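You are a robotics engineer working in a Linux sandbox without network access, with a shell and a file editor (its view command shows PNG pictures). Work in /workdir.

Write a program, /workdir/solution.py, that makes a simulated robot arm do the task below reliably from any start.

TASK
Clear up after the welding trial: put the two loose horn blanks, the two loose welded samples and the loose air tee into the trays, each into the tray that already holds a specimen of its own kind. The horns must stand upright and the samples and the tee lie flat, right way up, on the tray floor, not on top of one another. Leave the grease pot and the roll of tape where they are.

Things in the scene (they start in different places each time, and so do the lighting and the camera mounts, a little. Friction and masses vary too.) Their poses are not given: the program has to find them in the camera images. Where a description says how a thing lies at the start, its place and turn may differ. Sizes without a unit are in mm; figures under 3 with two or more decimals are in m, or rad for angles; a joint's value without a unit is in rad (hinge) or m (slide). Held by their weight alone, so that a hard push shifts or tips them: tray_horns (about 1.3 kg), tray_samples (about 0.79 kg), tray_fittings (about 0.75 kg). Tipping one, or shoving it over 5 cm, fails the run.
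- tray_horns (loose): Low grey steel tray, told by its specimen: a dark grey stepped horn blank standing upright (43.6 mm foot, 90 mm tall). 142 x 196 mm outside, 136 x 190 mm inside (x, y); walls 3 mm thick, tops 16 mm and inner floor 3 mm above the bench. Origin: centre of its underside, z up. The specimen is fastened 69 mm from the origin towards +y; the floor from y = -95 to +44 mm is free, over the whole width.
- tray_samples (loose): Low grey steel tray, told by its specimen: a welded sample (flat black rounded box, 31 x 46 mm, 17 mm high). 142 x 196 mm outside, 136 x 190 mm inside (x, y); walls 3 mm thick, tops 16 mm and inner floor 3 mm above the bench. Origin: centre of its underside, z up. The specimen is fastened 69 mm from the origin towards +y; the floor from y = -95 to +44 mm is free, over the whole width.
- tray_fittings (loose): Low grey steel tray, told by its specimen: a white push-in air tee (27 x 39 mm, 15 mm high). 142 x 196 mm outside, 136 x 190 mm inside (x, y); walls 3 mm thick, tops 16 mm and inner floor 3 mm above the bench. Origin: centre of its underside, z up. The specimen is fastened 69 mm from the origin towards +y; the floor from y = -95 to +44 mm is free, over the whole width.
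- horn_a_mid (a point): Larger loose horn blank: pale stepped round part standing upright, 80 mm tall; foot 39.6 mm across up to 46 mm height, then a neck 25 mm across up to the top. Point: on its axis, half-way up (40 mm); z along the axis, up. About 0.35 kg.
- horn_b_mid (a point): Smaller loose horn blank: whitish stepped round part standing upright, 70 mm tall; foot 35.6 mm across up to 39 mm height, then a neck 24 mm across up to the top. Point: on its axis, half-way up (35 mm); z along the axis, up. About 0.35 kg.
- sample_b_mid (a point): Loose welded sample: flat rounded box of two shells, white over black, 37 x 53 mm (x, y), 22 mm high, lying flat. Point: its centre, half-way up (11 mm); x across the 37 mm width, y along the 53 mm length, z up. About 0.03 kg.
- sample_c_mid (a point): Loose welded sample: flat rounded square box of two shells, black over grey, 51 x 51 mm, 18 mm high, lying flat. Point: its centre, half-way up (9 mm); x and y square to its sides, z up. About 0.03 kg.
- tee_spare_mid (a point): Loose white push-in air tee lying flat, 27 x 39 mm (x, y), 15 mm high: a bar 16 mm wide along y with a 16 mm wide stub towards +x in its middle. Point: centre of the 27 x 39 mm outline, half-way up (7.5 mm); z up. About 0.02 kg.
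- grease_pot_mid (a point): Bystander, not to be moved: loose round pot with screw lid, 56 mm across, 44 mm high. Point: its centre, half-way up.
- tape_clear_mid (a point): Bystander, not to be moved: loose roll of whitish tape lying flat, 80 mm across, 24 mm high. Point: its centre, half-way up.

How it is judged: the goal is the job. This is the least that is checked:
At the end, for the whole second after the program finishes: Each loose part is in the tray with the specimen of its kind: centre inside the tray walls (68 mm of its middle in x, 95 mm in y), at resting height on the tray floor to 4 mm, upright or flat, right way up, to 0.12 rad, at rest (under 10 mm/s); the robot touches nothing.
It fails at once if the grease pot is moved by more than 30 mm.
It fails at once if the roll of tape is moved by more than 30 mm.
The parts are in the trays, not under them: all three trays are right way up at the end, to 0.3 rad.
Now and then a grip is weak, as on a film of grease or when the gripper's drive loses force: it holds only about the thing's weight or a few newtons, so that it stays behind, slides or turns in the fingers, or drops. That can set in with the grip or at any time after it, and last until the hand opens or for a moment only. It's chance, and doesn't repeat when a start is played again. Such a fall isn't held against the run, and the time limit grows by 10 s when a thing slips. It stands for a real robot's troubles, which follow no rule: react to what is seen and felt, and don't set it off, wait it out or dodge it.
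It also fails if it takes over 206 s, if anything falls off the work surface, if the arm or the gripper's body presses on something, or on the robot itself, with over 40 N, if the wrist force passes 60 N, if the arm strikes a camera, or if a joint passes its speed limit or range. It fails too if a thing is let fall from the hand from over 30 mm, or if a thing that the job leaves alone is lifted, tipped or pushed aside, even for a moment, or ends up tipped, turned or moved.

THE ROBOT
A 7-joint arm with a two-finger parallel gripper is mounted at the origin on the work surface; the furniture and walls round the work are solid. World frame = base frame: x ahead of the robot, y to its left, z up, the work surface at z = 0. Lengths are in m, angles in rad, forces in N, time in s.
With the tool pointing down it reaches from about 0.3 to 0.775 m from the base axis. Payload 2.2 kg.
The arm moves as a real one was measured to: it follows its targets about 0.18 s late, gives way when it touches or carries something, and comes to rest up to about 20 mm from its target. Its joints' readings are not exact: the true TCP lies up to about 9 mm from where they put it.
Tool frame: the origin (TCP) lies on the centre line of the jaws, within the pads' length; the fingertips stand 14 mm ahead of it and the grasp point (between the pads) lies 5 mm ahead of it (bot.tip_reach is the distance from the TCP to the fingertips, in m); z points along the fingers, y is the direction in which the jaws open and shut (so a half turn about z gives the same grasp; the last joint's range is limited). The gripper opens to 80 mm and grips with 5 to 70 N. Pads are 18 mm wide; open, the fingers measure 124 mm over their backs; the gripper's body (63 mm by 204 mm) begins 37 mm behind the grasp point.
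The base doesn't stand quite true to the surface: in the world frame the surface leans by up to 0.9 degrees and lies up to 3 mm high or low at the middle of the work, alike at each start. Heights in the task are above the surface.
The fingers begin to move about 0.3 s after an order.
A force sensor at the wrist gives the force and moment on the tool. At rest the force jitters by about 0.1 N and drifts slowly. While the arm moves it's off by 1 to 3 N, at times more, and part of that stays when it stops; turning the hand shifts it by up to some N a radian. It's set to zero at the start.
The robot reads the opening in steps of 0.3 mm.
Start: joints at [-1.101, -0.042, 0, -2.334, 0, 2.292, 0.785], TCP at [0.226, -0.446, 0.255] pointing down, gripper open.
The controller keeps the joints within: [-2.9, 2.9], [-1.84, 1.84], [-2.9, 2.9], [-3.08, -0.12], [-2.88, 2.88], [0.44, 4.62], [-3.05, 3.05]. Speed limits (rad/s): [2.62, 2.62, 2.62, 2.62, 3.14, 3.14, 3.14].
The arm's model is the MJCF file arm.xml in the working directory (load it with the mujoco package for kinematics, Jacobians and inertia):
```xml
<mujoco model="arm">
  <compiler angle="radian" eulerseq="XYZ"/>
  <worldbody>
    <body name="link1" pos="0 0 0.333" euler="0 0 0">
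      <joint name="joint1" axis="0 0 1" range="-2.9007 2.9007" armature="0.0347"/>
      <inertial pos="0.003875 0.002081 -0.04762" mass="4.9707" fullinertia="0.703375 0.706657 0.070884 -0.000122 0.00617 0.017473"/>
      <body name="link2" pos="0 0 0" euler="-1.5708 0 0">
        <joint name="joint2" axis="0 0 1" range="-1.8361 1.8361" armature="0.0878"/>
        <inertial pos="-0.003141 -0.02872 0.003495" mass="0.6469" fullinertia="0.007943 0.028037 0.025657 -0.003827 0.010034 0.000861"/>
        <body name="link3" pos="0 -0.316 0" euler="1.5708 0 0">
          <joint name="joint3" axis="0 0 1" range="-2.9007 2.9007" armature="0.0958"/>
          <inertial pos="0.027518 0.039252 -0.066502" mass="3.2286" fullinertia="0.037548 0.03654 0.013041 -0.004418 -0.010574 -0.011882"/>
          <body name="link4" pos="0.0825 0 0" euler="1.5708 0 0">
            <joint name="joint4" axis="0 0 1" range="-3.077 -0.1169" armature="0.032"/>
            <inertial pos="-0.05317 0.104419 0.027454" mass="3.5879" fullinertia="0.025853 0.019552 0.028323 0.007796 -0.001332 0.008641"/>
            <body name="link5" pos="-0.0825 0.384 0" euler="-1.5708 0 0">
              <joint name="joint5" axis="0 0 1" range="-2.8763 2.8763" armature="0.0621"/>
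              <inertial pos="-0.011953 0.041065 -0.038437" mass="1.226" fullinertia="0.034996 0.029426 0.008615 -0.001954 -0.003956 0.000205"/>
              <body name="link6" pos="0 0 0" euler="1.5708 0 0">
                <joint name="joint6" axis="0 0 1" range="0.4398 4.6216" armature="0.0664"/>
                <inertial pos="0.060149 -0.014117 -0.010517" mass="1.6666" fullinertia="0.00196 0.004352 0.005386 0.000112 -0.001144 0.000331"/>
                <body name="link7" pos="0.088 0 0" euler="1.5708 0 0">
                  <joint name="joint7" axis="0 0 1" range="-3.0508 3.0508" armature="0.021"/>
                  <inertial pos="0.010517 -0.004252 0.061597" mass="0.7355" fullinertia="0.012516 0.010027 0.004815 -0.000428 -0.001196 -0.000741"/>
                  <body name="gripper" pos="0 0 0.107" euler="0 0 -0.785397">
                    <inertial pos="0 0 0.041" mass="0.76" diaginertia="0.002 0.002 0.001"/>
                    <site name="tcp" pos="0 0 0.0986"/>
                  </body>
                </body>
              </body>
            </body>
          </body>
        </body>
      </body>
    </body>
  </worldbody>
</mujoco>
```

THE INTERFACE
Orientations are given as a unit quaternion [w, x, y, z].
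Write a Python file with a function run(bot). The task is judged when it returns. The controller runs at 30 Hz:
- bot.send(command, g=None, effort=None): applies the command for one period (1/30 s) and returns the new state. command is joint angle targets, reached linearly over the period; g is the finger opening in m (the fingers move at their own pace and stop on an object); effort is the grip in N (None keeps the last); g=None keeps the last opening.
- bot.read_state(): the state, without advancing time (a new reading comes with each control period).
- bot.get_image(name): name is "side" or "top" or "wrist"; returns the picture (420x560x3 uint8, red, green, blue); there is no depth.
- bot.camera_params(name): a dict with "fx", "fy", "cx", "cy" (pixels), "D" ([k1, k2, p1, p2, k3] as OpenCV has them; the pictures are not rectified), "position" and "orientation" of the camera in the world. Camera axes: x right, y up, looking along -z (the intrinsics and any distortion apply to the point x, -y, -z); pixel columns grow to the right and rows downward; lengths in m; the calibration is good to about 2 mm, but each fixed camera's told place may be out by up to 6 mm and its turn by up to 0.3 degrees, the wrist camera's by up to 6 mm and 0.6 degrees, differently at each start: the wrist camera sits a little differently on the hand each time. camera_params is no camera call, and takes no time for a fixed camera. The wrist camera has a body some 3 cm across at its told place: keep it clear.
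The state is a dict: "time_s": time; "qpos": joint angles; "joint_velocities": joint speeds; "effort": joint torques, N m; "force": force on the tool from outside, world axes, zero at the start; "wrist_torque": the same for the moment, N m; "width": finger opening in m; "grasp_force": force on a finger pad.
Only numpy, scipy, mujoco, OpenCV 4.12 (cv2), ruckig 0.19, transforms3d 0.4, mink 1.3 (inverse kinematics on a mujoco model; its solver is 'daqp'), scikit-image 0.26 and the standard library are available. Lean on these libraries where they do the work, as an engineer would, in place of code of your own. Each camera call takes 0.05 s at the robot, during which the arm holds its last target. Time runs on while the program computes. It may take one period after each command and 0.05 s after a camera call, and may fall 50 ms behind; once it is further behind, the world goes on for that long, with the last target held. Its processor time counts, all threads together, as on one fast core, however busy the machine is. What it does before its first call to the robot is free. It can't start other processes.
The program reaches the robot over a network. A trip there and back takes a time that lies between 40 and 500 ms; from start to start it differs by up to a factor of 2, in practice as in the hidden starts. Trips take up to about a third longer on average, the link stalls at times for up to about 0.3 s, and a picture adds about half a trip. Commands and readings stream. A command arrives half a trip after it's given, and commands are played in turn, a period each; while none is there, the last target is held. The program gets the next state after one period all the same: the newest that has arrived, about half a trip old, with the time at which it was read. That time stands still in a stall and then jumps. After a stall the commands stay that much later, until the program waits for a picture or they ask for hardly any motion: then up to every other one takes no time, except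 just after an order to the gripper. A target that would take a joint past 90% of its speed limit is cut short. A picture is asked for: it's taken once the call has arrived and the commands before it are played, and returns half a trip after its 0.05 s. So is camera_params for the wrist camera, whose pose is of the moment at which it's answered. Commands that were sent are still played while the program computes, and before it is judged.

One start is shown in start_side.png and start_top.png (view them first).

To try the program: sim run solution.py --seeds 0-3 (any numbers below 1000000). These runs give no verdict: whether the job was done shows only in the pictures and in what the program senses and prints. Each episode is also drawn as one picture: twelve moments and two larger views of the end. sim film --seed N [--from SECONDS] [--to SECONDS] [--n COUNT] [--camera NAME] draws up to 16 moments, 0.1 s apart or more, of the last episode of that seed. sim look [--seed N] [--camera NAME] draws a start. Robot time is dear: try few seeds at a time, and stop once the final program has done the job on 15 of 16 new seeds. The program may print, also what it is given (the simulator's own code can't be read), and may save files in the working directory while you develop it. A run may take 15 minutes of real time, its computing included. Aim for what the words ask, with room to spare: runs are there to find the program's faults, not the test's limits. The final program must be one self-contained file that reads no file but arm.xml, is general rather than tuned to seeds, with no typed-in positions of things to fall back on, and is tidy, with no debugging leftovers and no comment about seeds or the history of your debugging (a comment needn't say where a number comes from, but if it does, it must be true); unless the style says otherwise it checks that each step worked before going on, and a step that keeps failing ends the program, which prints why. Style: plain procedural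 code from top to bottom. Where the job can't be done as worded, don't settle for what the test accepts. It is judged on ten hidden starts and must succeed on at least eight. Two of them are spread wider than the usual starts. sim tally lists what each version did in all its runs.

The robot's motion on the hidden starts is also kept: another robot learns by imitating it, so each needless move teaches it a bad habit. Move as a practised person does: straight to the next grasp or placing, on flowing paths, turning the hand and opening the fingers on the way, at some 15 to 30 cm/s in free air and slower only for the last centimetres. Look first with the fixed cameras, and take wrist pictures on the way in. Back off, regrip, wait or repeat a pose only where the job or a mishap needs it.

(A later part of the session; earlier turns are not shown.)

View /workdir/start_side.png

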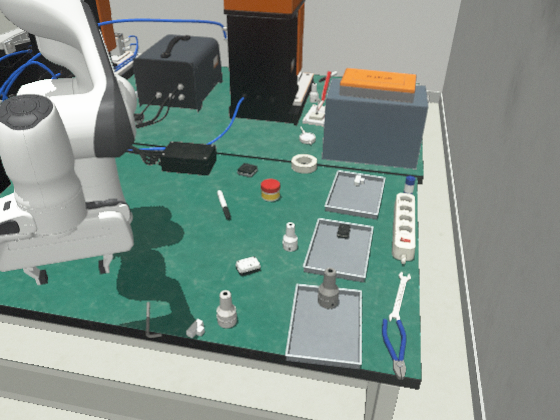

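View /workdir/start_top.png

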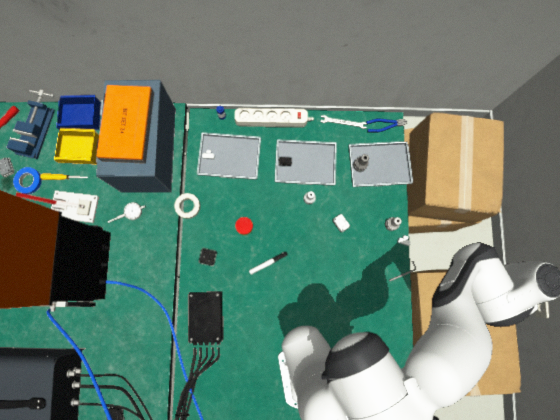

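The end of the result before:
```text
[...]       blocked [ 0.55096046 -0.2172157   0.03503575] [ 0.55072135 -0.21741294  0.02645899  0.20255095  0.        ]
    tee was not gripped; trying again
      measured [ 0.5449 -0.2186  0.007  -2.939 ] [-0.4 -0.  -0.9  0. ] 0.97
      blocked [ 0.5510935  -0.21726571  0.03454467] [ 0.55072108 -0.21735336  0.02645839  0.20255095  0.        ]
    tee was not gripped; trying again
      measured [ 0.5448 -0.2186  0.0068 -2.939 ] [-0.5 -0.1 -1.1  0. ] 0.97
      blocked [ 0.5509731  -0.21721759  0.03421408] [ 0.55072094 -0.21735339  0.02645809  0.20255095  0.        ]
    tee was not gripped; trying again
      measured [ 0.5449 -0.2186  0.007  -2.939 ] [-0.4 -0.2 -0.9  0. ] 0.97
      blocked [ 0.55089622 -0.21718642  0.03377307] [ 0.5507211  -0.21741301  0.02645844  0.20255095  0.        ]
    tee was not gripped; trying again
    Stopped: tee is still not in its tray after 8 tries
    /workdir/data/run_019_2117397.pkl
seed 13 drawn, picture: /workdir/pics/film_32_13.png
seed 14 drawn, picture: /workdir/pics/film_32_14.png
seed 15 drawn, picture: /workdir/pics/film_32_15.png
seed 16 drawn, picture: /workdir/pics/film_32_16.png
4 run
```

```bash
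cd /workdir; cat > dev/jq.py <<'E'
import sys; sys.path[:0]=['.','dev']
from show import *
S=[s for s in load(sys.argv[1])['steps'] if float(sys.argv[2])<s[2]['time_s']<float(sys.argv[3])]
for s in S[::6]: print('%.1f'%s[2]['time_s'],s[0],'q',s[1].round(2),'ikerr',((tcp_frame(s[1])[0]-s[0][:3])*1e3).round(0),'real',s[2]['qpos'].round(2),s[2]['force'].round(0))
E
python dev/jq.py 18 28.5 39
```

```text
28.5 [ 0.425  0.276  0.031 -0.785  0.   ] q [ 0.58  0.48 -0.   -2.34 -0.    2.82  2.15] ikerr [-0. -0.  0.] real [ 0.58  0.45 -0.   -2.34 -0.    2.79  2.15] [-0. -1.  1.]
28.7 [ 0.426  0.278  0.043 -0.785  0.   ] q [ 0.58  0.45 -0.   -2.34 -0.    2.79  2.15] ikerr [-0. -0.  0.] real [ 0.58  0.45 -0.   -2.34  0.    2.79  2.15] [-1. -2.  6.]
28.9 [ 0.426  0.278  0.043 -0.785  0.   ] q [ 0.58  0.45  0.   -2.34 -0.    2.79  2.15] ikerr [ 0.  0. -0.] real [ 0.58  0.45 -0.   -2.34  0.    2.8   2.15] [-2. -3. 10.]
29.1 [ 0.426  0.278  0.043 -0.785  0.   ] q [ 0.58  0.45  0.   -2.34 -0.    2.79  2.15] ikerr [0. 0. 0.] real [ 0.58  0.45 -0.   -2.34 -0.    2.8   2.15] [-0. -0.  4.]
29.3 [ 0.426  0.278  0.043 -0.785  0.   ] q [ 0.58  0.45 -0.   -2.34 -0.    2.79  2.15] ikerr [-0. -0.  0.] real [ 0.58  0.45 -0.   -2.34 -0.    2.8   2.15] [ 0. -0. -0.]
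29.5 [ 0.426  0.278  0.05  -0.784 -0.   ] q [ 0.58  0.43  0.   -2.35 -0.    2.78  2.15] ikerr [-0. -0.  0.] real [ 0.58  0.45 -0.   -2.34 -0.    2.79  2.15] [ 0. -0. -0.]
29.7 [ 0.427  0.277  0.073 -0.73  -0.014] q [ 0.57  0.37  0.   -2.36 -0.03  2.74  2.12] ikerr [-0.  0. -0.] real [ 0.58  0.45 -0.   -2.34 -0.    2.79  2.15] [ 0. -0. -0.]
29.9 [ 0.43   0.274  0.08  -0.562 -0.056] q [ 0.57  0.35 -0.   -2.37 -0.13  2.75  2.03] ikerr [-0.  0. -0.] real [ 0.58  0.42 -0.   -2.34 -0.    2.77  2.15] [ 0.  1. -0.]
30.1 [ 0.434  0.27   0.08  -0.353 -0.108] q [ 0.55  0.35 -0.   -2.39 -0.25  2.8   1.92] ikerr [-0. -0. -0.] real [ 0.58  0.37 -0.   -2.35 -0.05  2.73  2.1 ] [ 0. -0.  1.]
30.3 [ 0.438  0.266  0.08  -0.143 -0.161] q [ 0.52  0.35 -0.   -2.41 -0.38  2.87  1.81] ikerr [-0. -0. -0.] real [ 0.57  0.36 -0.   -2.37 -0.15  2.75  2.  ] [ 0. -0. -0.]
30.5 [ 0.442  0.261  0.08   0.067 -0.213] q [ 0.49  0.35 -0.   -2.43 -0.5   2.96  1.69] ikerr [-0. -0. -0.] real [ 0.55  0.36 -0.   -2.39 -0.28  2.81  1.89] [-0.  0. -1.]
30.7 [ 0.446  0.257  0.08   0.277 -0.266] q [ 0.44  0.36  0.   -2.45 -0.61  3.07  1.55] ikerr [-0. -0. -0.] real [ 0.52  0.36 -0.   -2.41 -0.4   2.89  1.77] [ 1. -1. -0.]
30.9 [ 0.45   0.253  0.08   0.487 -0.318] q [ 0.42  0.38  0.   -2.48 -0.54  3.18  1.26] ikerr [-0. -0. -0.] real [ 0.48  0.36 -0.   -2.43 -0.52  2.98  1.66] [ 0. -0. -0.]
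31.1 [ 0.454  0.249  0.08   0.697 -0.371] q [ 0.26  0.44 -0.   -2.37 -1.24  3.29  1.61] ikerr [ 11. -12.  -0.] real [ 0.44  0.37 -0.   -2.45 -0.61  3.08  1.51] [ 0. -0.  0.]
31.3 [ 0.458  0.245  0.08   0.907 -0.423] q [ 0.16  0.45  0.01 -2.41 -1.36  3.31  1.44] ikerr [-10. -46. -15.] real [ 0.42  0.39  0.01 -2.49 -0.49  3.21  1.17] [0. 0. 1.]
31.5 [ 0.462  0.241  0.08   1.117 -0.476] q [ 0.19  0.58 -0.   -2.11 -1.95  3.55  1.89] ikerr [ 0. -0. -0.] real [ 0.34  0.42  0.01 -2.48 -0.7   3.28  1.14] [ 2.  2. -0.]
31.7 [ 0.466  0.237  0.08   1.326 -0.528] q [ 0.15  0.65 -0.   -2.01 -2.02  3.68  1.75] ikerr [-0.  0. -0.] real [ 0.21  0.43  0.01 -2.46 -1.1   3.29  1.28] [-3. -1. -4.]
31.9 [ 0.47   0.233  0.08   1.536 -0.581] q [ 0.13  0.74  0.   -1.88 -2.13  3.84  1.67] ikerr [-0.  0. -0.] real [ 0.21  0.41 -0.03 -2.42 -1.14  3.38  1.18] [ 0. -1.  0.]
32.1 [ 0.474  0.229  0.08   1.746 -0.633] q [ 0.13  0.84  0.   -1.71 -2.24  4.    1.61] ikerr [-0.  0. -0.] real [ 0.19  0.49 -0.02 -2.24 -1.58  3.54  1.43] [1. 1. 1.]
32.3 [ 0.478  0.225  0.08   1.956 -0.686] q [ 0.14  0.95  0.   -1.52 -2.35  4.18  1.56] ikerr [-0.  0. -0.] real [ 0.15  0.69 -0.01 -1.94 -2.07  3.83  1.6 ] [-1. -0. -1.]
32.5 [ 0.482  0.221  0.08   2.165 -0.738] q [ 0.15  1.08  0.   -1.29 -2.44  4.37  1.51] ikerr [-0. -0. -0.] real [ 0.13  0.87 -0.01 -1.67 -2.26  4.04  1.58] [ 2. -1. -0.]
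32.7 [ 0.485  0.218  0.08   2.316 -0.776] q [ 0.17  1.2   0.   -1.09 -2.5   4.52  1.48] ikerr [-0. -0.  0.] real [ 0.14  0.99 -0.01 -1.47 -2.36  4.22  1.54] [ 1. -0. -0.]
32.9 [ 0.486  0.218  0.08   2.354 -0.785] q [ 0.17  1.23  0.02 -1.03 -2.53  4.56  1.48] ikerr [-0. -0. -0.] real [ 0.17  1.13 -0.01 -1.23 -2.45  4.42  1.5 ] [ 2. -1.  0.]
33.5 [ 0.485  0.218  0.08   2.354 -0.785] q [ 0.18  1.23  0.01 -1.04 -2.52  4.56  1.48] ikerr [-0. -0. -0.] real [ 0.18  1.24  0.01 -1.03 -2.52  4.56  1.48] [ 1. -0. -0.]
33.7 [ 0.472  0.23   0.08   2.36  -0.785] q [ 0.2   1.18  0.   -1.14 -2.5   4.52  1.46] ikerr [-0. -0.  0.] real [ 0.18  1.24  0.01 -1.03 -2.52  4.56  1.48] [ 2. -0. -0.]
33.9 [ 0.448  0.25   0.078  2.37  -0.785] q [ 0.24  1.12  0.   -1.27 -2.47  4.45  1.43] ikerr [-0. -0.  0.] real [ 0.19  1.21 -0.   -1.08 -2.51  4.54  1.47] [ 2. -1. -0.]
34.1 [ 0.438  0.259  0.062  2.374 -0.785] q [ 0.25  1.13 -0.   -1.3  -2.46  4.41  1.41] ikerr [-0. -0.  0.] real [ 0.24  1.14 -0.   -1.23 -2.49  4.46  1.44] [ 2. -0.  1.]
34.3 [ 0.437  0.259  0.041  2.374 -0.785] q [ 0.25  1.18 -0.   -1.26 -2.46  4.4   1.4 ] ikerr [-0. -0.  0.] real [ 0.26  1.13 -0.   -1.29 -2.47  4.42  1.42] [-0. -0.  0.]
34.5 [ 0.437  0.259  0.031  2.374 -0.785] q [ 0.25  1.21 -0.   -1.24 -2.46  4.4   1.4 ] ikerr [-0. -0.  0.] real [ 0.26  1.18 -0.   -1.26 -2.47  4.4   1.41] [ 1.  0. -0.]
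34.7 [ 0.437  0.259  0.03   2.374 -0.785] q [ 0.25  1.21  0.   -1.24 -2.46  4.4   1.4 ] ikerr [0. 0. 0.] real [ 0.26  1.21 -0.   -1.23 -2.47  4.4   1.4 ] [ 1. -0. -1.]
34.9 [ 0.437  0.259  0.03   2.374 -0.785] q [ 0.25  1.21 -0.   -1.24 -2.46  4.4   1.4 ] ikerr [ 0.  0. -0.] real [ 0.26  1.22 -0.   -1.23 -2.47  4.4   1.4 ] [ 1. -0. -0.]
35.1 [ 0.437  0.259  0.03   2.374 -0.785] q [ 0.25  1.21  0.   -1.24 -2.46  4.4   1.4 ] ikerr [ 0. -0. -0.] real [ 0.26  1.22 -0.   -1.23 -2.47  4.4   1.4 ] [ 1. -0. -0.]
35.3 [ 0.437  0.259  0.031  2.374 -0.785] q [ 0.25  1.21  0.   -1.24 -2.46  4.4   1.4 ] ikerr [-0. -0.  0.] real [ 0.26  1.22 -0.   -1.22 -2.47  4.4   1.4 ] [ 1. -0.  0.]
35.5 [ 0.437  0.259  0.052  2.374 -0.785] q [ 0.25  1.15 -0.   -1.28 -2.46  4.41  1.4 ] ikerr [-0. -0.  0.] real [ 0.26  1.22 -0.   -1.22 -2.47  4.4   1.4 ] [ 1.  0. -2.]
35.7 [ 0.444  0.257  0.091  2.373 -0.745] q [ 0.26  1.05 -0.   -1.33 -2.49  4.41  1.45] ikerr [-0. -0.  0.] real [ 0.26  1.18 -0.   -1.25 -2.47  4.4   1.41] [ 1. -0. -4.]
35.9 [ 0.466  0.252  0.112  2.367 -0.596] q [ 0.28  0.99 -0.   -1.29 -2.6   4.37  1.55] ikerr [ 0. -0. -0.] real [ 0.26  1.08 -0.   -1.31 -2.48  4.41  1.44] [ 1. -0. -4.]
36.1 [ 0.492  0.246  0.113  2.36  -0.422] q [ 0.3   0.98 -0.   -1.22 -2.74  4.31  1.67] ikerr [0. 0. 0.] real [ 0.28  1.   -0.   -1.3  -2.56  4.38  1.53] [ 1.  0. -1.]
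36.3 [ 0.519  0.24   0.113  2.352 -0.247] q [ 0.38  0.99 -0.08 -1.16 -2.82  4.27  1.75] ikerr [-0.  0. -0.] real [ 0.3   0.99 -0.   -1.23 -2.7   4.32  1.64] [ 1.  0. -3.]
36.5 [ 0.545  0.234  0.113  2.345 -0.073] q [ 0.5   1.02 -0.26 -1.08 -2.82  4.25  1.79] ikerr [ 0.  0. -0.] real [ 0.35  0.99 -0.04 -1.17 -2.82  4.27  1.75] [ 1.  0. -3.]
36.7 [0.572 0.228 0.113 2.338 0.102] q [ 0.61  1.09 -0.43 -0.99 -2.82  4.23  1.84] ikerr [ 0.  0. -0.] real [ 0.47  1.02 -0.21 -1.1  -2.82  4.25  1.78] [-0.  0. -3.]
36.9 [0.598 0.222 0.113 2.331 0.276] q [ 0.68  1.19 -0.6  -0.87 -2.82  4.23  1.91] ikerr [ 0.  0. -0.] real [ 0.57  1.08 -0.38 -1.01 -2.82  4.23  1.83] [ 1.  1. -3.]
37.1 [0.624 0.216 0.113 2.324 0.451] q [ 0.69  1.35 -0.75 -0.63 -2.82  4.29  2.01] ikerr [ 0.  0. -0.] real [ 0.66  1.17 -0.55 -0.89 -2.82  4.22  1.9 ] [ 1.  0. -3.]
37.3 [0.651 0.209 0.108 2.317 0.625] q [ 0.75  1.44 -0.91 -0.6  -2.82  4.25  2.09] ikerr [-15.  -4.  -6.] real [ 0.69  1.3  -0.7  -0.72 -2.82  4.26  1.98] [1. 3. 0.]
37.5 [0.671 0.205 0.092 2.311 0.759] q [ 0.61  1.64 -1.06 -0.19 -2.82  4.35  2.23] ikerr [-22. -10.  -1.] real [ 0.63  1.47 -0.82 -0.5  -2.82  4.34  2.07] [ 2. -5. -6.]
37.7 [0.675 0.204 0.079 2.31  0.785] q [ 1.14  1.43 -1.1  -1.3  -2.82  3.88  1.9 ] ikerr [-81. -58. -13.] real [ 0.7   1.5  -0.9  -0.46 -2.82  4.3   2.11] [ 1.  1. -3.]
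37.9 [0.675 0.204 0.073 2.31  0.785] q [ 1.22  1.41 -1.34 -1.43 -2.82  3.81  1.59] ikerr [ -51. -101.  112.] real [ 0.78  1.5  -0.95 -0.53 -2.82  4.26  2.14] [-0.  2. -3.]
38.1 [0.641 0.204 0.07  2.31  0.785] q [ 0.82  1.57 -1.06 -0.6  -2.82  4.2   2.23] ikerr [-2. -1.  0.] real [ 0.81  1.56 -1.05 -0.59 -2.83  4.19  2.1 ] [ 0.  3. 14.]
38.3 [0.641 0.204 0.07  2.31  0.785] q [ 0.87  1.53 -1.05 -0.71 -2.82  4.15  2.21] ikerr [-5. -2. -0.] real [ 0.85  1.63 -1.18 -0.66 -2.83  4.12  2.  ] [ 3.  7. 12.]
38.5 [0.641 0.204 0.07  2.31  0.785] q [ 0.81  1.57 -1.06 -0.57 -2.82  4.21  2.24] ikerr [-1. -1.  0.] real [ 0.85  1.6  -1.14 -0.66 -2.83  4.15  2.16] [ 0. -1.  2.]
38.7 [0.641 0.204 0.071 2.31  0.785] q [ 0.83  1.56 -1.06 -0.62 -2.82  4.19  2.23] ikerr [-2. -1.  0.] real [ 0.85  1.58 -1.08 -0.63 -2.82  4.18  2.21] [ 2. -1.  2.]
38.9 [0.641 0.204 0.092 2.316 0.757] q [ 0.83  1.51 -1.04 -0.64 -2.82  4.2   2.18] ikerr [-0. -0. -0.] real [ 0.86  1.55 -1.07 -0.65 -2.82  4.17  2.21] [ 1. -1. -1.]
```

```bash
cd /workdir; cat > dev/t6.py <<'E'
import sys; sys.path[:0]=['.','dev']
from show import *; import solution as S
d=pickle.load(open('data/cap_0.pkl','rb'))
class B:
    def read_state(s): return d['s']
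    def camera_params(s,n): return d[n+'_p']
    def send(s,q,*a): s.q.append(q); return d['s']
NP=np.empty((0,4))
def trial(cost,damp,seed):
    rng=np.random.default_rng(seed); b=B(); b.q=[]; arm=start_arm(b)
    if cost is not None:
        arm.tasks[1].set_cost(cost); o=mink.solve_ik; S.mink=Record(**{k:getattr(mink,k) for k in dir(mink) if k[0]!='_'}); S.mink.solve_ik=lambda a,b,c,e,f,**k:o(a,b,c,e,damp,**k)
    while 1:
        P=np.array([[rng.uniform(.35,.66),rng.uniform(-.3,.35),.03,rng.uniform(0,6.3),-np.pi/4],[rng.uniform(.55,.68),rng.uniform(-.3,.27),.07,rng.integers(8)*np.pi/4,np.pi/4]])
        if within_reach(P).all() and abs(P[0,3]-P[1,3])<2.5: break
    last=np.array([[*P[1,:2],.14,P[1,3],0]]); within_reach(last); E=[];Q=[];zz=[]
    for g,l in ((P[0]+[0,0,.06,0,0],0),(P[0],0),(P[1],.07),(last[0],.04),(arm.home,0)):
        for p in plan(arm.pose,g,hand_bars(.05),NP,lift=l,speed=.21):
            step(arm,p); x,R=tcp_frame(arm.joints.q); E.append([np.linalg.norm(x-p[:3]),Rotation.from_matrix(R.T@hand_rotation(p)).magnitude()]); Q.append(arm.joints.q); zz.append([DATA.body('link4').xpos[2],DATA.body('link6').xpos[2]])
    v=(abs(np.diff(b.q,axis=0))*30/[2.62,2.62,2.62,2.62,3.14,3.14,3.14]).max()
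    return [*np.max(E,0),v,*np.min(zz,0),*abs(np.array(Q)).max(0)[[2,4,6]],abs(Q[-1][2])],P
if __name__=='__main__':
  for cost,damp in eval(sys.argv[1]):
    T=[trial(cost,damp,s) for s in range(60)]; R=np.array([t[0] for t in T]); bad=(R[:,0]>.003)|(R[:,1]>.03)|(R[:,2]>.8)
    print(cost,damp,'bad',bad.sum(),'med',np.median(R,0),'max',R.max(0),'min z',R[:,3:5].min(0))
    if len(sys.argv)>2:
        for i in np.flatnonzero(bad): print(R[i],T[i][1].ravel())
E
OMP_NUM_THREADS=1 python dev/t6.py "[([0,0,.02,0,0,0,0],1e-6),([0,0,.005,0,.005,0,0],1e-4),([0,0,.004,0,.01,0,0],1e-4),([0,0,.003,0,.006,0,0],1e-3),([0,0,.002,0,.01,0,0],1e-3)]"
```

```text
[0, 0, 0.02, 0, 0, 0, 0] 1e-06 bad 49 med [0.001 0.005 1.591 0.474 0.228 0.062 2.141 2.192 0.   ] max [  0.605   1.126 111.316   0.565   0.238   2.077   2.816   2.991   1.548] min z [0.226 0.072]
[0, 0, 0.005, 0, 0.005, 0, 0] 0.0001 bad 44 med [0.001 0.002 2.62  0.451 0.201 0.822 1.301 2.097 0.006] max [ 0.424  1.282 56.453  0.52   0.238  2.841  2.816  2.991  1.643] min z [0.241 0.113]
[0, 0, 0.004, 0, 0.01, 0, 0] 0.0001 bad 58 med [0.002 0.006 4.635 0.434 0.176 2.64  0.925 1.848 0.014] max [ 0.185  0.573 20.511  0.52   0.235  2.841  2.441  2.991  1.639] min z [0.252 0.113]
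[0, 0, 0.003, 0, 0.006, 0, 0] 0.001 bad 44 med [0.002 0.006 1.146 0.455 0.194 0.882 1.238 2.045 0.406] max [ 0.025  0.117 10.01   0.519  0.238  2.841  2.756  2.991  1.791] min z [0.286 0.114]
[0, 0, 0.002, 0, 0.01, 0, 0] 0.001 bad 49 med [0.002 0.008 1.324 0.444 0.177 1.174 1.037 2.038 0.507] max [0.023 0.109 6.94  0.52  0.238 2.841 2.714 2.991 2.682] min z [0.295 0.113]
```

```bash
cd /workdir; PYTHONPATH=dev python - <<'E'
from ed import *
rep('''It is gripped at a slant and turned up on the way,
    # or, where there is no room for that, taken by the foot and first laid down in the open.''','''It is taken by the foot and laid in the open, in
    # the plane of the arm; there it is gripped at a slant and turned upright.''')
rep("foot / 2 + 3.5, -np.pi / 4","foot / 2 + 5, -np.pi / 4")
rep('''"grips": [slanted, *level], "period"''','''"grips": level, "slanted": slanted, "period"''')
rep("    level = [grip(yaw, foot - 1, height + 30, shoulder - 20 - height / 2, foot / 2 + 8) for yaw in (0, np.pi)]",
    "    level = [grip(yaw, foot - 2, height + 30, x - height / 2, foot / 2 + 8)\n             for yaw in (0, np.pi) for x in (shoulder - 20, 14)]")
rep('''    grips = [grip(yaw, size_x, size_y) for yaw in (-np.pi / 2, np.pi / 2)]
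    grips += [grip(yaw, size_y, size_x + 2 * abs(x), x) for yaw in (0, np.pi)]
''','''    grips = [grip(yaw, size_x, size_y, aside=aside) for yaw in (-np.pi / 2, np.pi / 2) for aside in (0, -6, 6)]
    grips += [grip(yaw, size_y, size_x + 2 * abs(x), x, aside=aside) for yaw in (0, np.pi) for aside in (0, -6, 6)]
''')
between("def grip(","def horn(",'''def grip(yaw, span, depth, x=0.0, height=18.5, tilt=0.0, lift=17, aside=0):
    """A way to hold a part, from sizes in mm: the hand's pose on it as it lies and as it is set
    down, the part's size across and along the pads, and how far it is lifted straight up. A grip
    that is moved aside along the pads is for tight spots."""
    hand = np.array([(x + aside * np.cos(yaw)) * MM, aside * np.sin(yaw) * MM, height * MM, yaw, tilt])
    return Record(hand=hand, setting=hand, span=span * MM, depth=(depth + 2 * abs(aside)) * MM, lift=lift * MM,
                  off_centre=bool(aside))


''')
rep("cost=[0, 0, 0.02, 0, 0, 0, 0]","cost=[0, 0, 0.005, 0, 0.005, 0, 0]"); rep('"daqp", 1e-6','"daqp", 1e-4')
rep("abs(change[4]) / 0.9","abs(change[4]) / 0.8")
between("def within_reach","# ------------------------------------------------------------------ picking",'''def within_reach(poses):
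    """Wrap the yaws of hand poses into the range of the last joint; return which poses can be reached."""
    bearing, radius = np.arctan2(poses[:, 1], poses[:, 0]), np.hypot(poses[:, 0], poses[:, 1])
    relative = (poses[:, 3] - bearing - YAW_RANGE[0]) % (2 * np.pi) + YAW_RANGE[0]
    poses[:, 3] = bearing + relative
    return (relative < YAW_RANGE[1]) & (radius > 0.25) & (radius < REACH)


''')
between("def choose_grip","def choose_place",'''def turned_up(pose, hold):
    """The hand's pose once it has stood a toppled horn up, on the spot where it gripped it."""
    return pose + np.r_[0, 0, hold.setting[2] - hold.hand[2], 0, hold.setting[4] - hold.hand[4]]


def room_to_stand_up(kind, lying, posts):
    """The room around the hand and the horn while a horn in each of the lying poses is stood up."""
    hold = kind.slanted
    poses = np.array([hand_on(pose, hold) for pose in lying])
    bars = np.vstack([hand_bars(hold.span + FINGER_ROOM), [0, 0, 0, hold.depth]])
    return np.minimum(clearance(poses, bars, posts), clearance(turned_up(poses, hold), bars, posts))


def choose_grip(arm, scene, part):
    """The grip with the most room around the hand and the least turning, avoiding those that have
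    failed. In a tight spot the fingers open less widely. None if the hand cannot get at the part."""
    posts, grips = obstacles(scene, part), part.kind.grips
    if is_toppled(part):
        radial = abs(np.sin(part.pose[3] - np.arctan2(part.pose[1], part.pose[0]))) < 0.2
        in_the_open = to_trays(scene, part.pose[:2]) > 0.025 and 0.41 < np.hypot(*part.pose[:2]) < 0.55
        if radial and in_the_open and room_to_stand_up(part.kind, [part.pose], posts)[0] > 4 * MM:
            grips = [part.kind.slanted]
    options = []
    for hold, spare in itertools.product(grips, (FINGER_ROOM, RELEASE_ROOM)):
        pose, opening = hand_on(part.pose, hold)[None], min(hold.span + spare, 0.08)
        bars = hand_bars(opening)
        if within_reach(pose)[0] and clearance(pose, bars[2:], posts)[0] > MM:
            room = clearance(pose, bars, posts)[0]
            cost = 2 * MM * abs(pose[0, 3] - arm.pose[3]) + 0.1 * hold.span - min(room, 20 * MM)
            cost += 0.05 * (room < 5 * MM) + 0.02 * (spare < FINGER_ROOM) + 0.02 * hold.off_centre
            cost += 0.06 * sum(np.array_equal(hand, hold.hand) for hand in part.failed)
            options.append((cost, Record(**vars(hold), pose=pose[0], opening=opening, room=room)))
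    return min(options, key=lambda option: option[0], default=(0, None))[1]


def choose_clearing(arm, scene, part, hold):
    """The hand's pose for setting a horn down in the open, in the plane of the arm."""
    lying = np.array([[radius * np.cos(bearing), radius * np.sin(bearing), 0, bearing + flip]
                      for radius in (0.44, 0.47, 0.50) for bearing in np.arange(-0.4, 0.6, 0.04) for flip in (0, np.pi)])
    lying[:, 2] = [bench_height(scene, xy) for xy in lying[:, :2]]
    poses, posts = np.array([hand_on(pose, hold) for pose in lying]), obstacles(scene, part)
    possible = within_reach(poses) & (to_trays(scene, lying[:, :2]) > 0.045)
    room = clearance(poses, np.vstack([hand_bars(hold.opening), part_bars(part.kind, hold)]), posts)
    if is_toppled(part):
        room = np.minimum(room, room_to_stand_up(part.kind, lying, posts))
    travel = np.linalg.norm(poses[:, :2] - arm.pose[:2], axis=1) + 0.05 * np.abs(poses[:, 3] - arm.pose[3])
    return poses[(0.03 * travel - np.minimum(room, 25 * MM) + ~possible).argmin()]


''')
rep("[yaw, hold.setting[4]])] for yaw","[yaw, 0])] for yaw")
between("def floor_height","def obstacles",'''def to_trays(scene, xy):
    """The distance to the nearest tray; negative inside one."""
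    return np.min([box_distance(to_local(tray, xy), TRAY_HALF) for tray in scene.trays.values()], 0)


def floor_height(scene, xy):
    """The height of the bench or, inside a tray, of its floor."""
    return bench_height(scene, xy) + TRAY_FLOOR * (to_trays(scene, xy) < 0)


def is_toppled(part):
    return part.kind is not KINDS[part.name]


''')
rep("measured=False, done=False","measured=False, done=False, failed=[]")
rep("pose = hold.pose - LOOK_RISE * np.r_[hand_rotation(hold.pose)[:, 2], 0, 0]","pose = np.r_[hold.pose[:2], hold.pose[2] + LOOK_RISE, hold.pose[3], 0]")
rep("(part.kind is KINDS[part.name] and box","(not is_toppled(part) and box")
rep('''        if abs(arm.state["width"] - hold.span) < 5 * MM:
            return True
''','''        if abs(arm.state["width"] - hold.span) < 6 * MM:
            return True
    part.failed.append(hold.hand)
''')
rep("    last = np.flatnonzero(path[:, 2] > goal[2] + 30 * MM)[-1]\n","""    remaining = np.linalg.norm((path - goal) * [1, 1, 1, 0.1, 0.1], axis=1)
    last = max(np.flatnonzero(remaining > 30 * MM).max(initial=0), path[:, 2].argmax())
""")
between("        if part.kind is not KINDS[part.name] and not hold","        if place(arm, scene, part, hold, choose_place",'''        if is_toppled(part):
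            goal = turned_up(hold.pose, hold) if hold.hand[4] else choose_clearing(arm, scene, part, hold)
            place(arm, scene, part, hold, goal)
            continue
''')
rep("return pose + np.r_[0, 0, hold.setting","return pose + np.r_[0, 0, hold.setting")
rep("MAX_TRIES = 8","MAX_TRIES = 10")
rep('''    part.kind, part.pose = kind, np.r_[pose[:2], floor_height(scene, pose[:2]), pose[3]]''','''    part.kind, part.pose, part.failed = kind, np.r_[pose[:2], floor_height(scene, pose[:2]), pose[3]], []''')
save()
E
python - <<'E'
s=open('/workdir/dev/t6.py').read()
a=s.index("    while 1:"); b=s.index("        for p in plan")
s=s[:a]+'''    r,be=rng.uniform(.41,.55),rng.uniform(-.45,.62); H=KINDS['horn_a'].toppled.slanted
    P=hand_on(np.array([r*np.cos(be),r*np.sin(be),0,be+np.pi*rng.integers(2)+rng.uniform(-.2,.2)]),H)[None]; assert within_reach(P)[0]; p0=P[0]; E=[];Q=[];zz=[]
    for g,l in ((np.r_[p0[:2],.1,p0[3],0],0),(p0,0),(turned_up(p0,H),.07),(np.r_[p0[:2],.135,p0[3],0],0),(np.r_[p0[:2],.065,p0[3],0],0)):
'''+s[b:]
open('/workdir/dev/t6.py','w').write(s)
E
OMP_NUM_THREADS=1 python dev/t6.py "[(None,0),([0,0,.003,0,.006,0,0],1e-3),([0,0,.005,0,.005,0,0],1e-3),([0,0,.005,0,.005,0,0],3e-3)]"
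```

```text
None 0 bad 22 med [0.    0.    0.636 0.498 0.145 0.204 0.16  2.319 0.   ] max [0.001 0.006 4.117 0.531 0.145 0.656 0.39  2.639 0.   ] min z [0.436 0.108]
[0, 0, 0.003, 0, 0.006, 0, 0] 0.001 bad 17 med [0.    0.001 0.613 0.494 0.145 0.352 0.212 2.249 0.032] max [0.002 0.012 2.708 0.531 0.149 0.696 0.638 2.673 0.228] min z [0.435 0.108]
[0, 0, 0.005, 0, 0.005, 0, 0] 0.001 bad 13 med [0.    0.001 0.56  0.496 0.145 0.26  0.17  2.256 0.025] max [0.003 0.015 2.131 0.531 0.147 0.622 0.469 2.684 0.151] min z [0.436 0.108]
[0, 0, 0.005, 0, 0.005, 0, 0] 0.003 bad 23 med [0.001 0.006 0.692 0.491 0.145 0.387 0.287 2.247 0.07 ] max [0.006 0.041 2.778 0.53  0.151 0.749 0.701 2.602 0.253] min z [0.433 0.108]
```

```bash
cd /workdir; cat > dev/t7.py <<'E'
import sys; sys.path[:0]=['.','dev']
from t6 import *; import t6
rec=[]
os_=t6.step
def st(arm,p): os_(arm,p); rec.append(np.r_[p,arm.joints.q,arm.bot.q[-1]])
t6.step=st
for s in range(60):
    rec.clear(); r,P=trial(None,0,s)
    if r[2]>1.5:
        R=np.array(rec); v=abs(np.diff(R[:,12:],axis=0))*30; i=v.max(1).argmax(); print(s,np.round(r[2],2),i,len(R),R[i,:12],v[i].round(1))
        keep=R
t=np.arange(len(keep))/30; plot([('pose',[(t,keep[:,3]),(t,keep[:,4])]),('z',[(t,keep[:,2])])]+[(f'j{j+1}',[(t,keep[:,5+j]),(t,keep[:,12+j])]) for j in range(7)],H=140)
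E
python dev/t7.py
```

View /workdir/dev/m.png

```text
2 1.78 237 287 [ 0.463 -0.064  0.135  2.848  0.327  0.473  0.132 -0.564 -2.7    0.119  3.132 -2.256] [4.7 0.2 4.3 0.7 1.5 1.1 1. ]
3 1.55 241 290 [ 0.435 -0.086  0.135  2.978  0.301 -0.411  0.056  0.21  -2.768 -0.009  3.123 -2.387] [3.8 0.3 4.1 0.5 0.5 1.1 0.5]
11 1.78 101 282 [ 0.405  0.038  0.081 -0.104 -0.222  0.37   0.184 -0.293 -2.809 -0.184  3.204  1.162] [0.6 0.2 1.  0.4 3.6 1.5 5.2]
12 1.95 260 310 [ 0.396  0.247  0.135  3.576  0.327  1.072  0.121 -0.476 -2.706  0.1    3.136 -2.283] [5.1 0.2 4.5 0.7 1.3 1.2 0.7]
25 1.73 233 283 [ 0.408 -0.198  0.135  2.639  0.327 -0.155  0.085 -0.276 -2.747  0.061  3.155 -2.341] [4.5 0.1 3.8 0.7 1.  1.3 0.3]
29 3.92 244 293 [ 0.437  0.038  0.135  3.139  0.301  0.77   0.058 -0.656 -2.782  0.06   3.128 -2.294] [10.3  1.7  9.9  1.   1.3  0.7  0.9]
32 2.05 245 295 [ 0.448  0.072  0.135  3.233  0.327  0.552  0.088 -0.364 -2.747  0.084  3.154 -2.337] [5.4 0.1 4.5 0.8 1.6 1.3 0.7]
34 4.12 255 304 [ 0.382  0.202  0.135  3.685  0.301 -0.046  0.037  0.524 -2.803 -0.     3.136 -2.424] [10.8  2.2 10.7  0.6  0.1  0.   0.1]
44 1.8 86 267 [ 0.399 -0.074  0.081  0.014 -0.222 -0.461  0.183  0.295 -2.811  0.184  3.206  0.41 ] [0.7 0.  1.  0.6 3.7 1.5 5.3]
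53 2.32 175 292 [ 0.372  0.119  0.095  0.492 -0.186 -0.228  0.1    0.483 -2.854 -0.131  3.123  0.673] [6.1 0.3 5.1 0.6 1.4 1.1 0.6]
```

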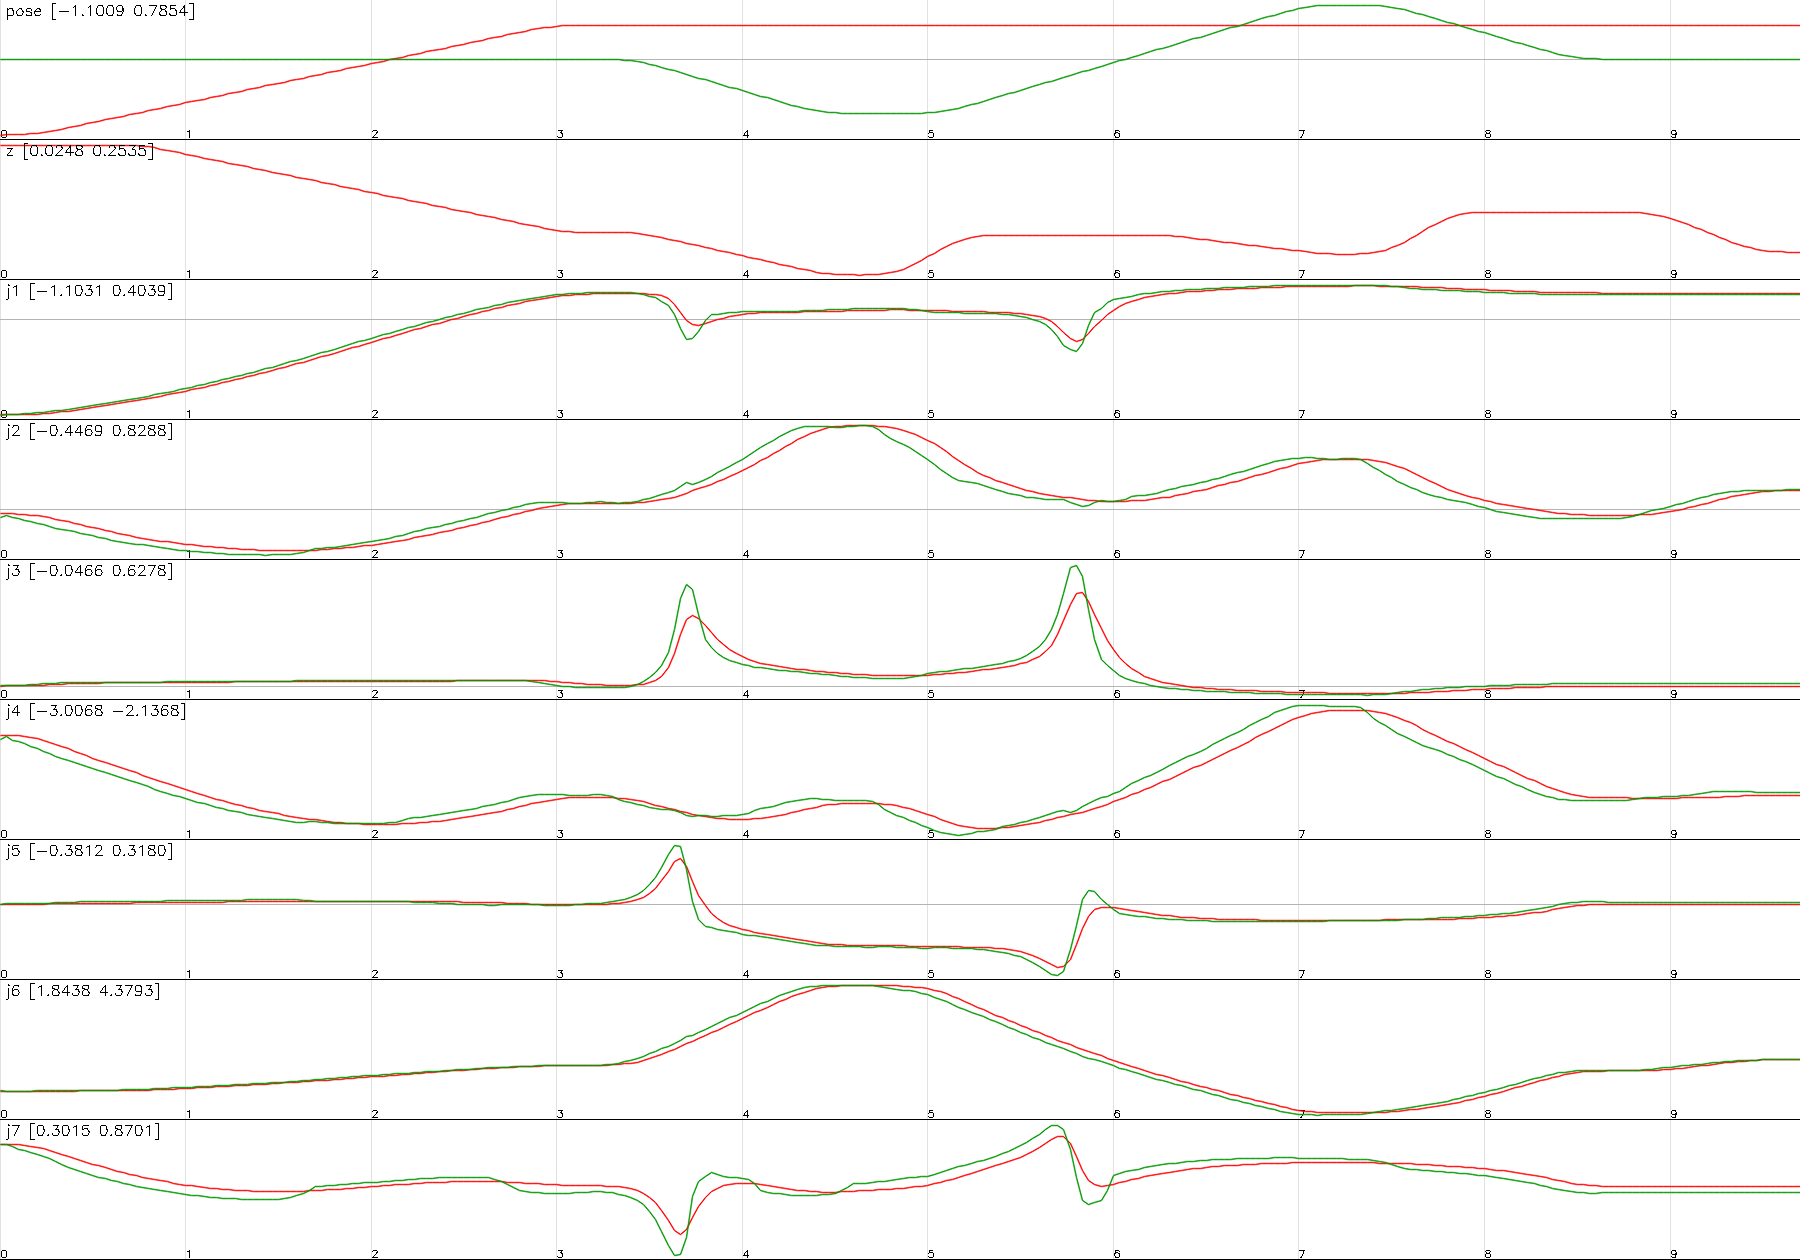

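```bash
cd /workdir; sed -i 's/mink.FrameTask("tcp", "site", 1.0, 0.3)/mink.FrameTask("tcp", "site", 3.0, 0.3)/' solution.py; OMP_NUM_THREADS=1 python dev/t6.py "[([0,0,.03,0,.05,0,0],1e-4),([0,0,.06,0,.08,0,0],1e-4),([0,0,.1,0,.1,0,0],1e-4),([0,0,.15,0,.15,0,0],1e-4)]"
```

```text
[0, 0, 0.03, 0, 0.05, 0, 0] 0.0001 bad 0 med [0.    0.009 0.535 0.497 0.145 0.162 0.089 2.222 0.   ] max [0.    0.029 0.76  0.531 0.146 0.354 0.199 2.597 0.   ] min z [0.436 0.108]
[0, 0, 0.06, 0, 0.08, 0, 0] 0.0001 bad 20 med [0.    0.022 0.531 0.498 0.145 0.097 0.091 2.23  0.   ] max [0.001 0.049 0.729 0.531 0.146 0.209 0.188 2.581 0.   ] min z [0.436 0.108]
[0, 0, 0.1, 0, 0.1, 0, 0] 0.0001 bad 31 med [0.    0.032 0.532 0.498 0.145 0.053 0.091 2.246 0.   ] max [0.001 0.065 0.729 0.531 0.145 0.109 0.177 2.57  0.   ] min z [0.436 0.108]
[0, 0, 0.15, 0, 0.15, 0, 0] 0.0001 bad 38 med [0.    0.039 0.532 0.498 0.145 0.033 0.065 2.238 0.   ] max [0.001 0.077 0.73  0.531 0.145 0.068 0.133 2.549 0.   ] min z [0.436 0.108]
```

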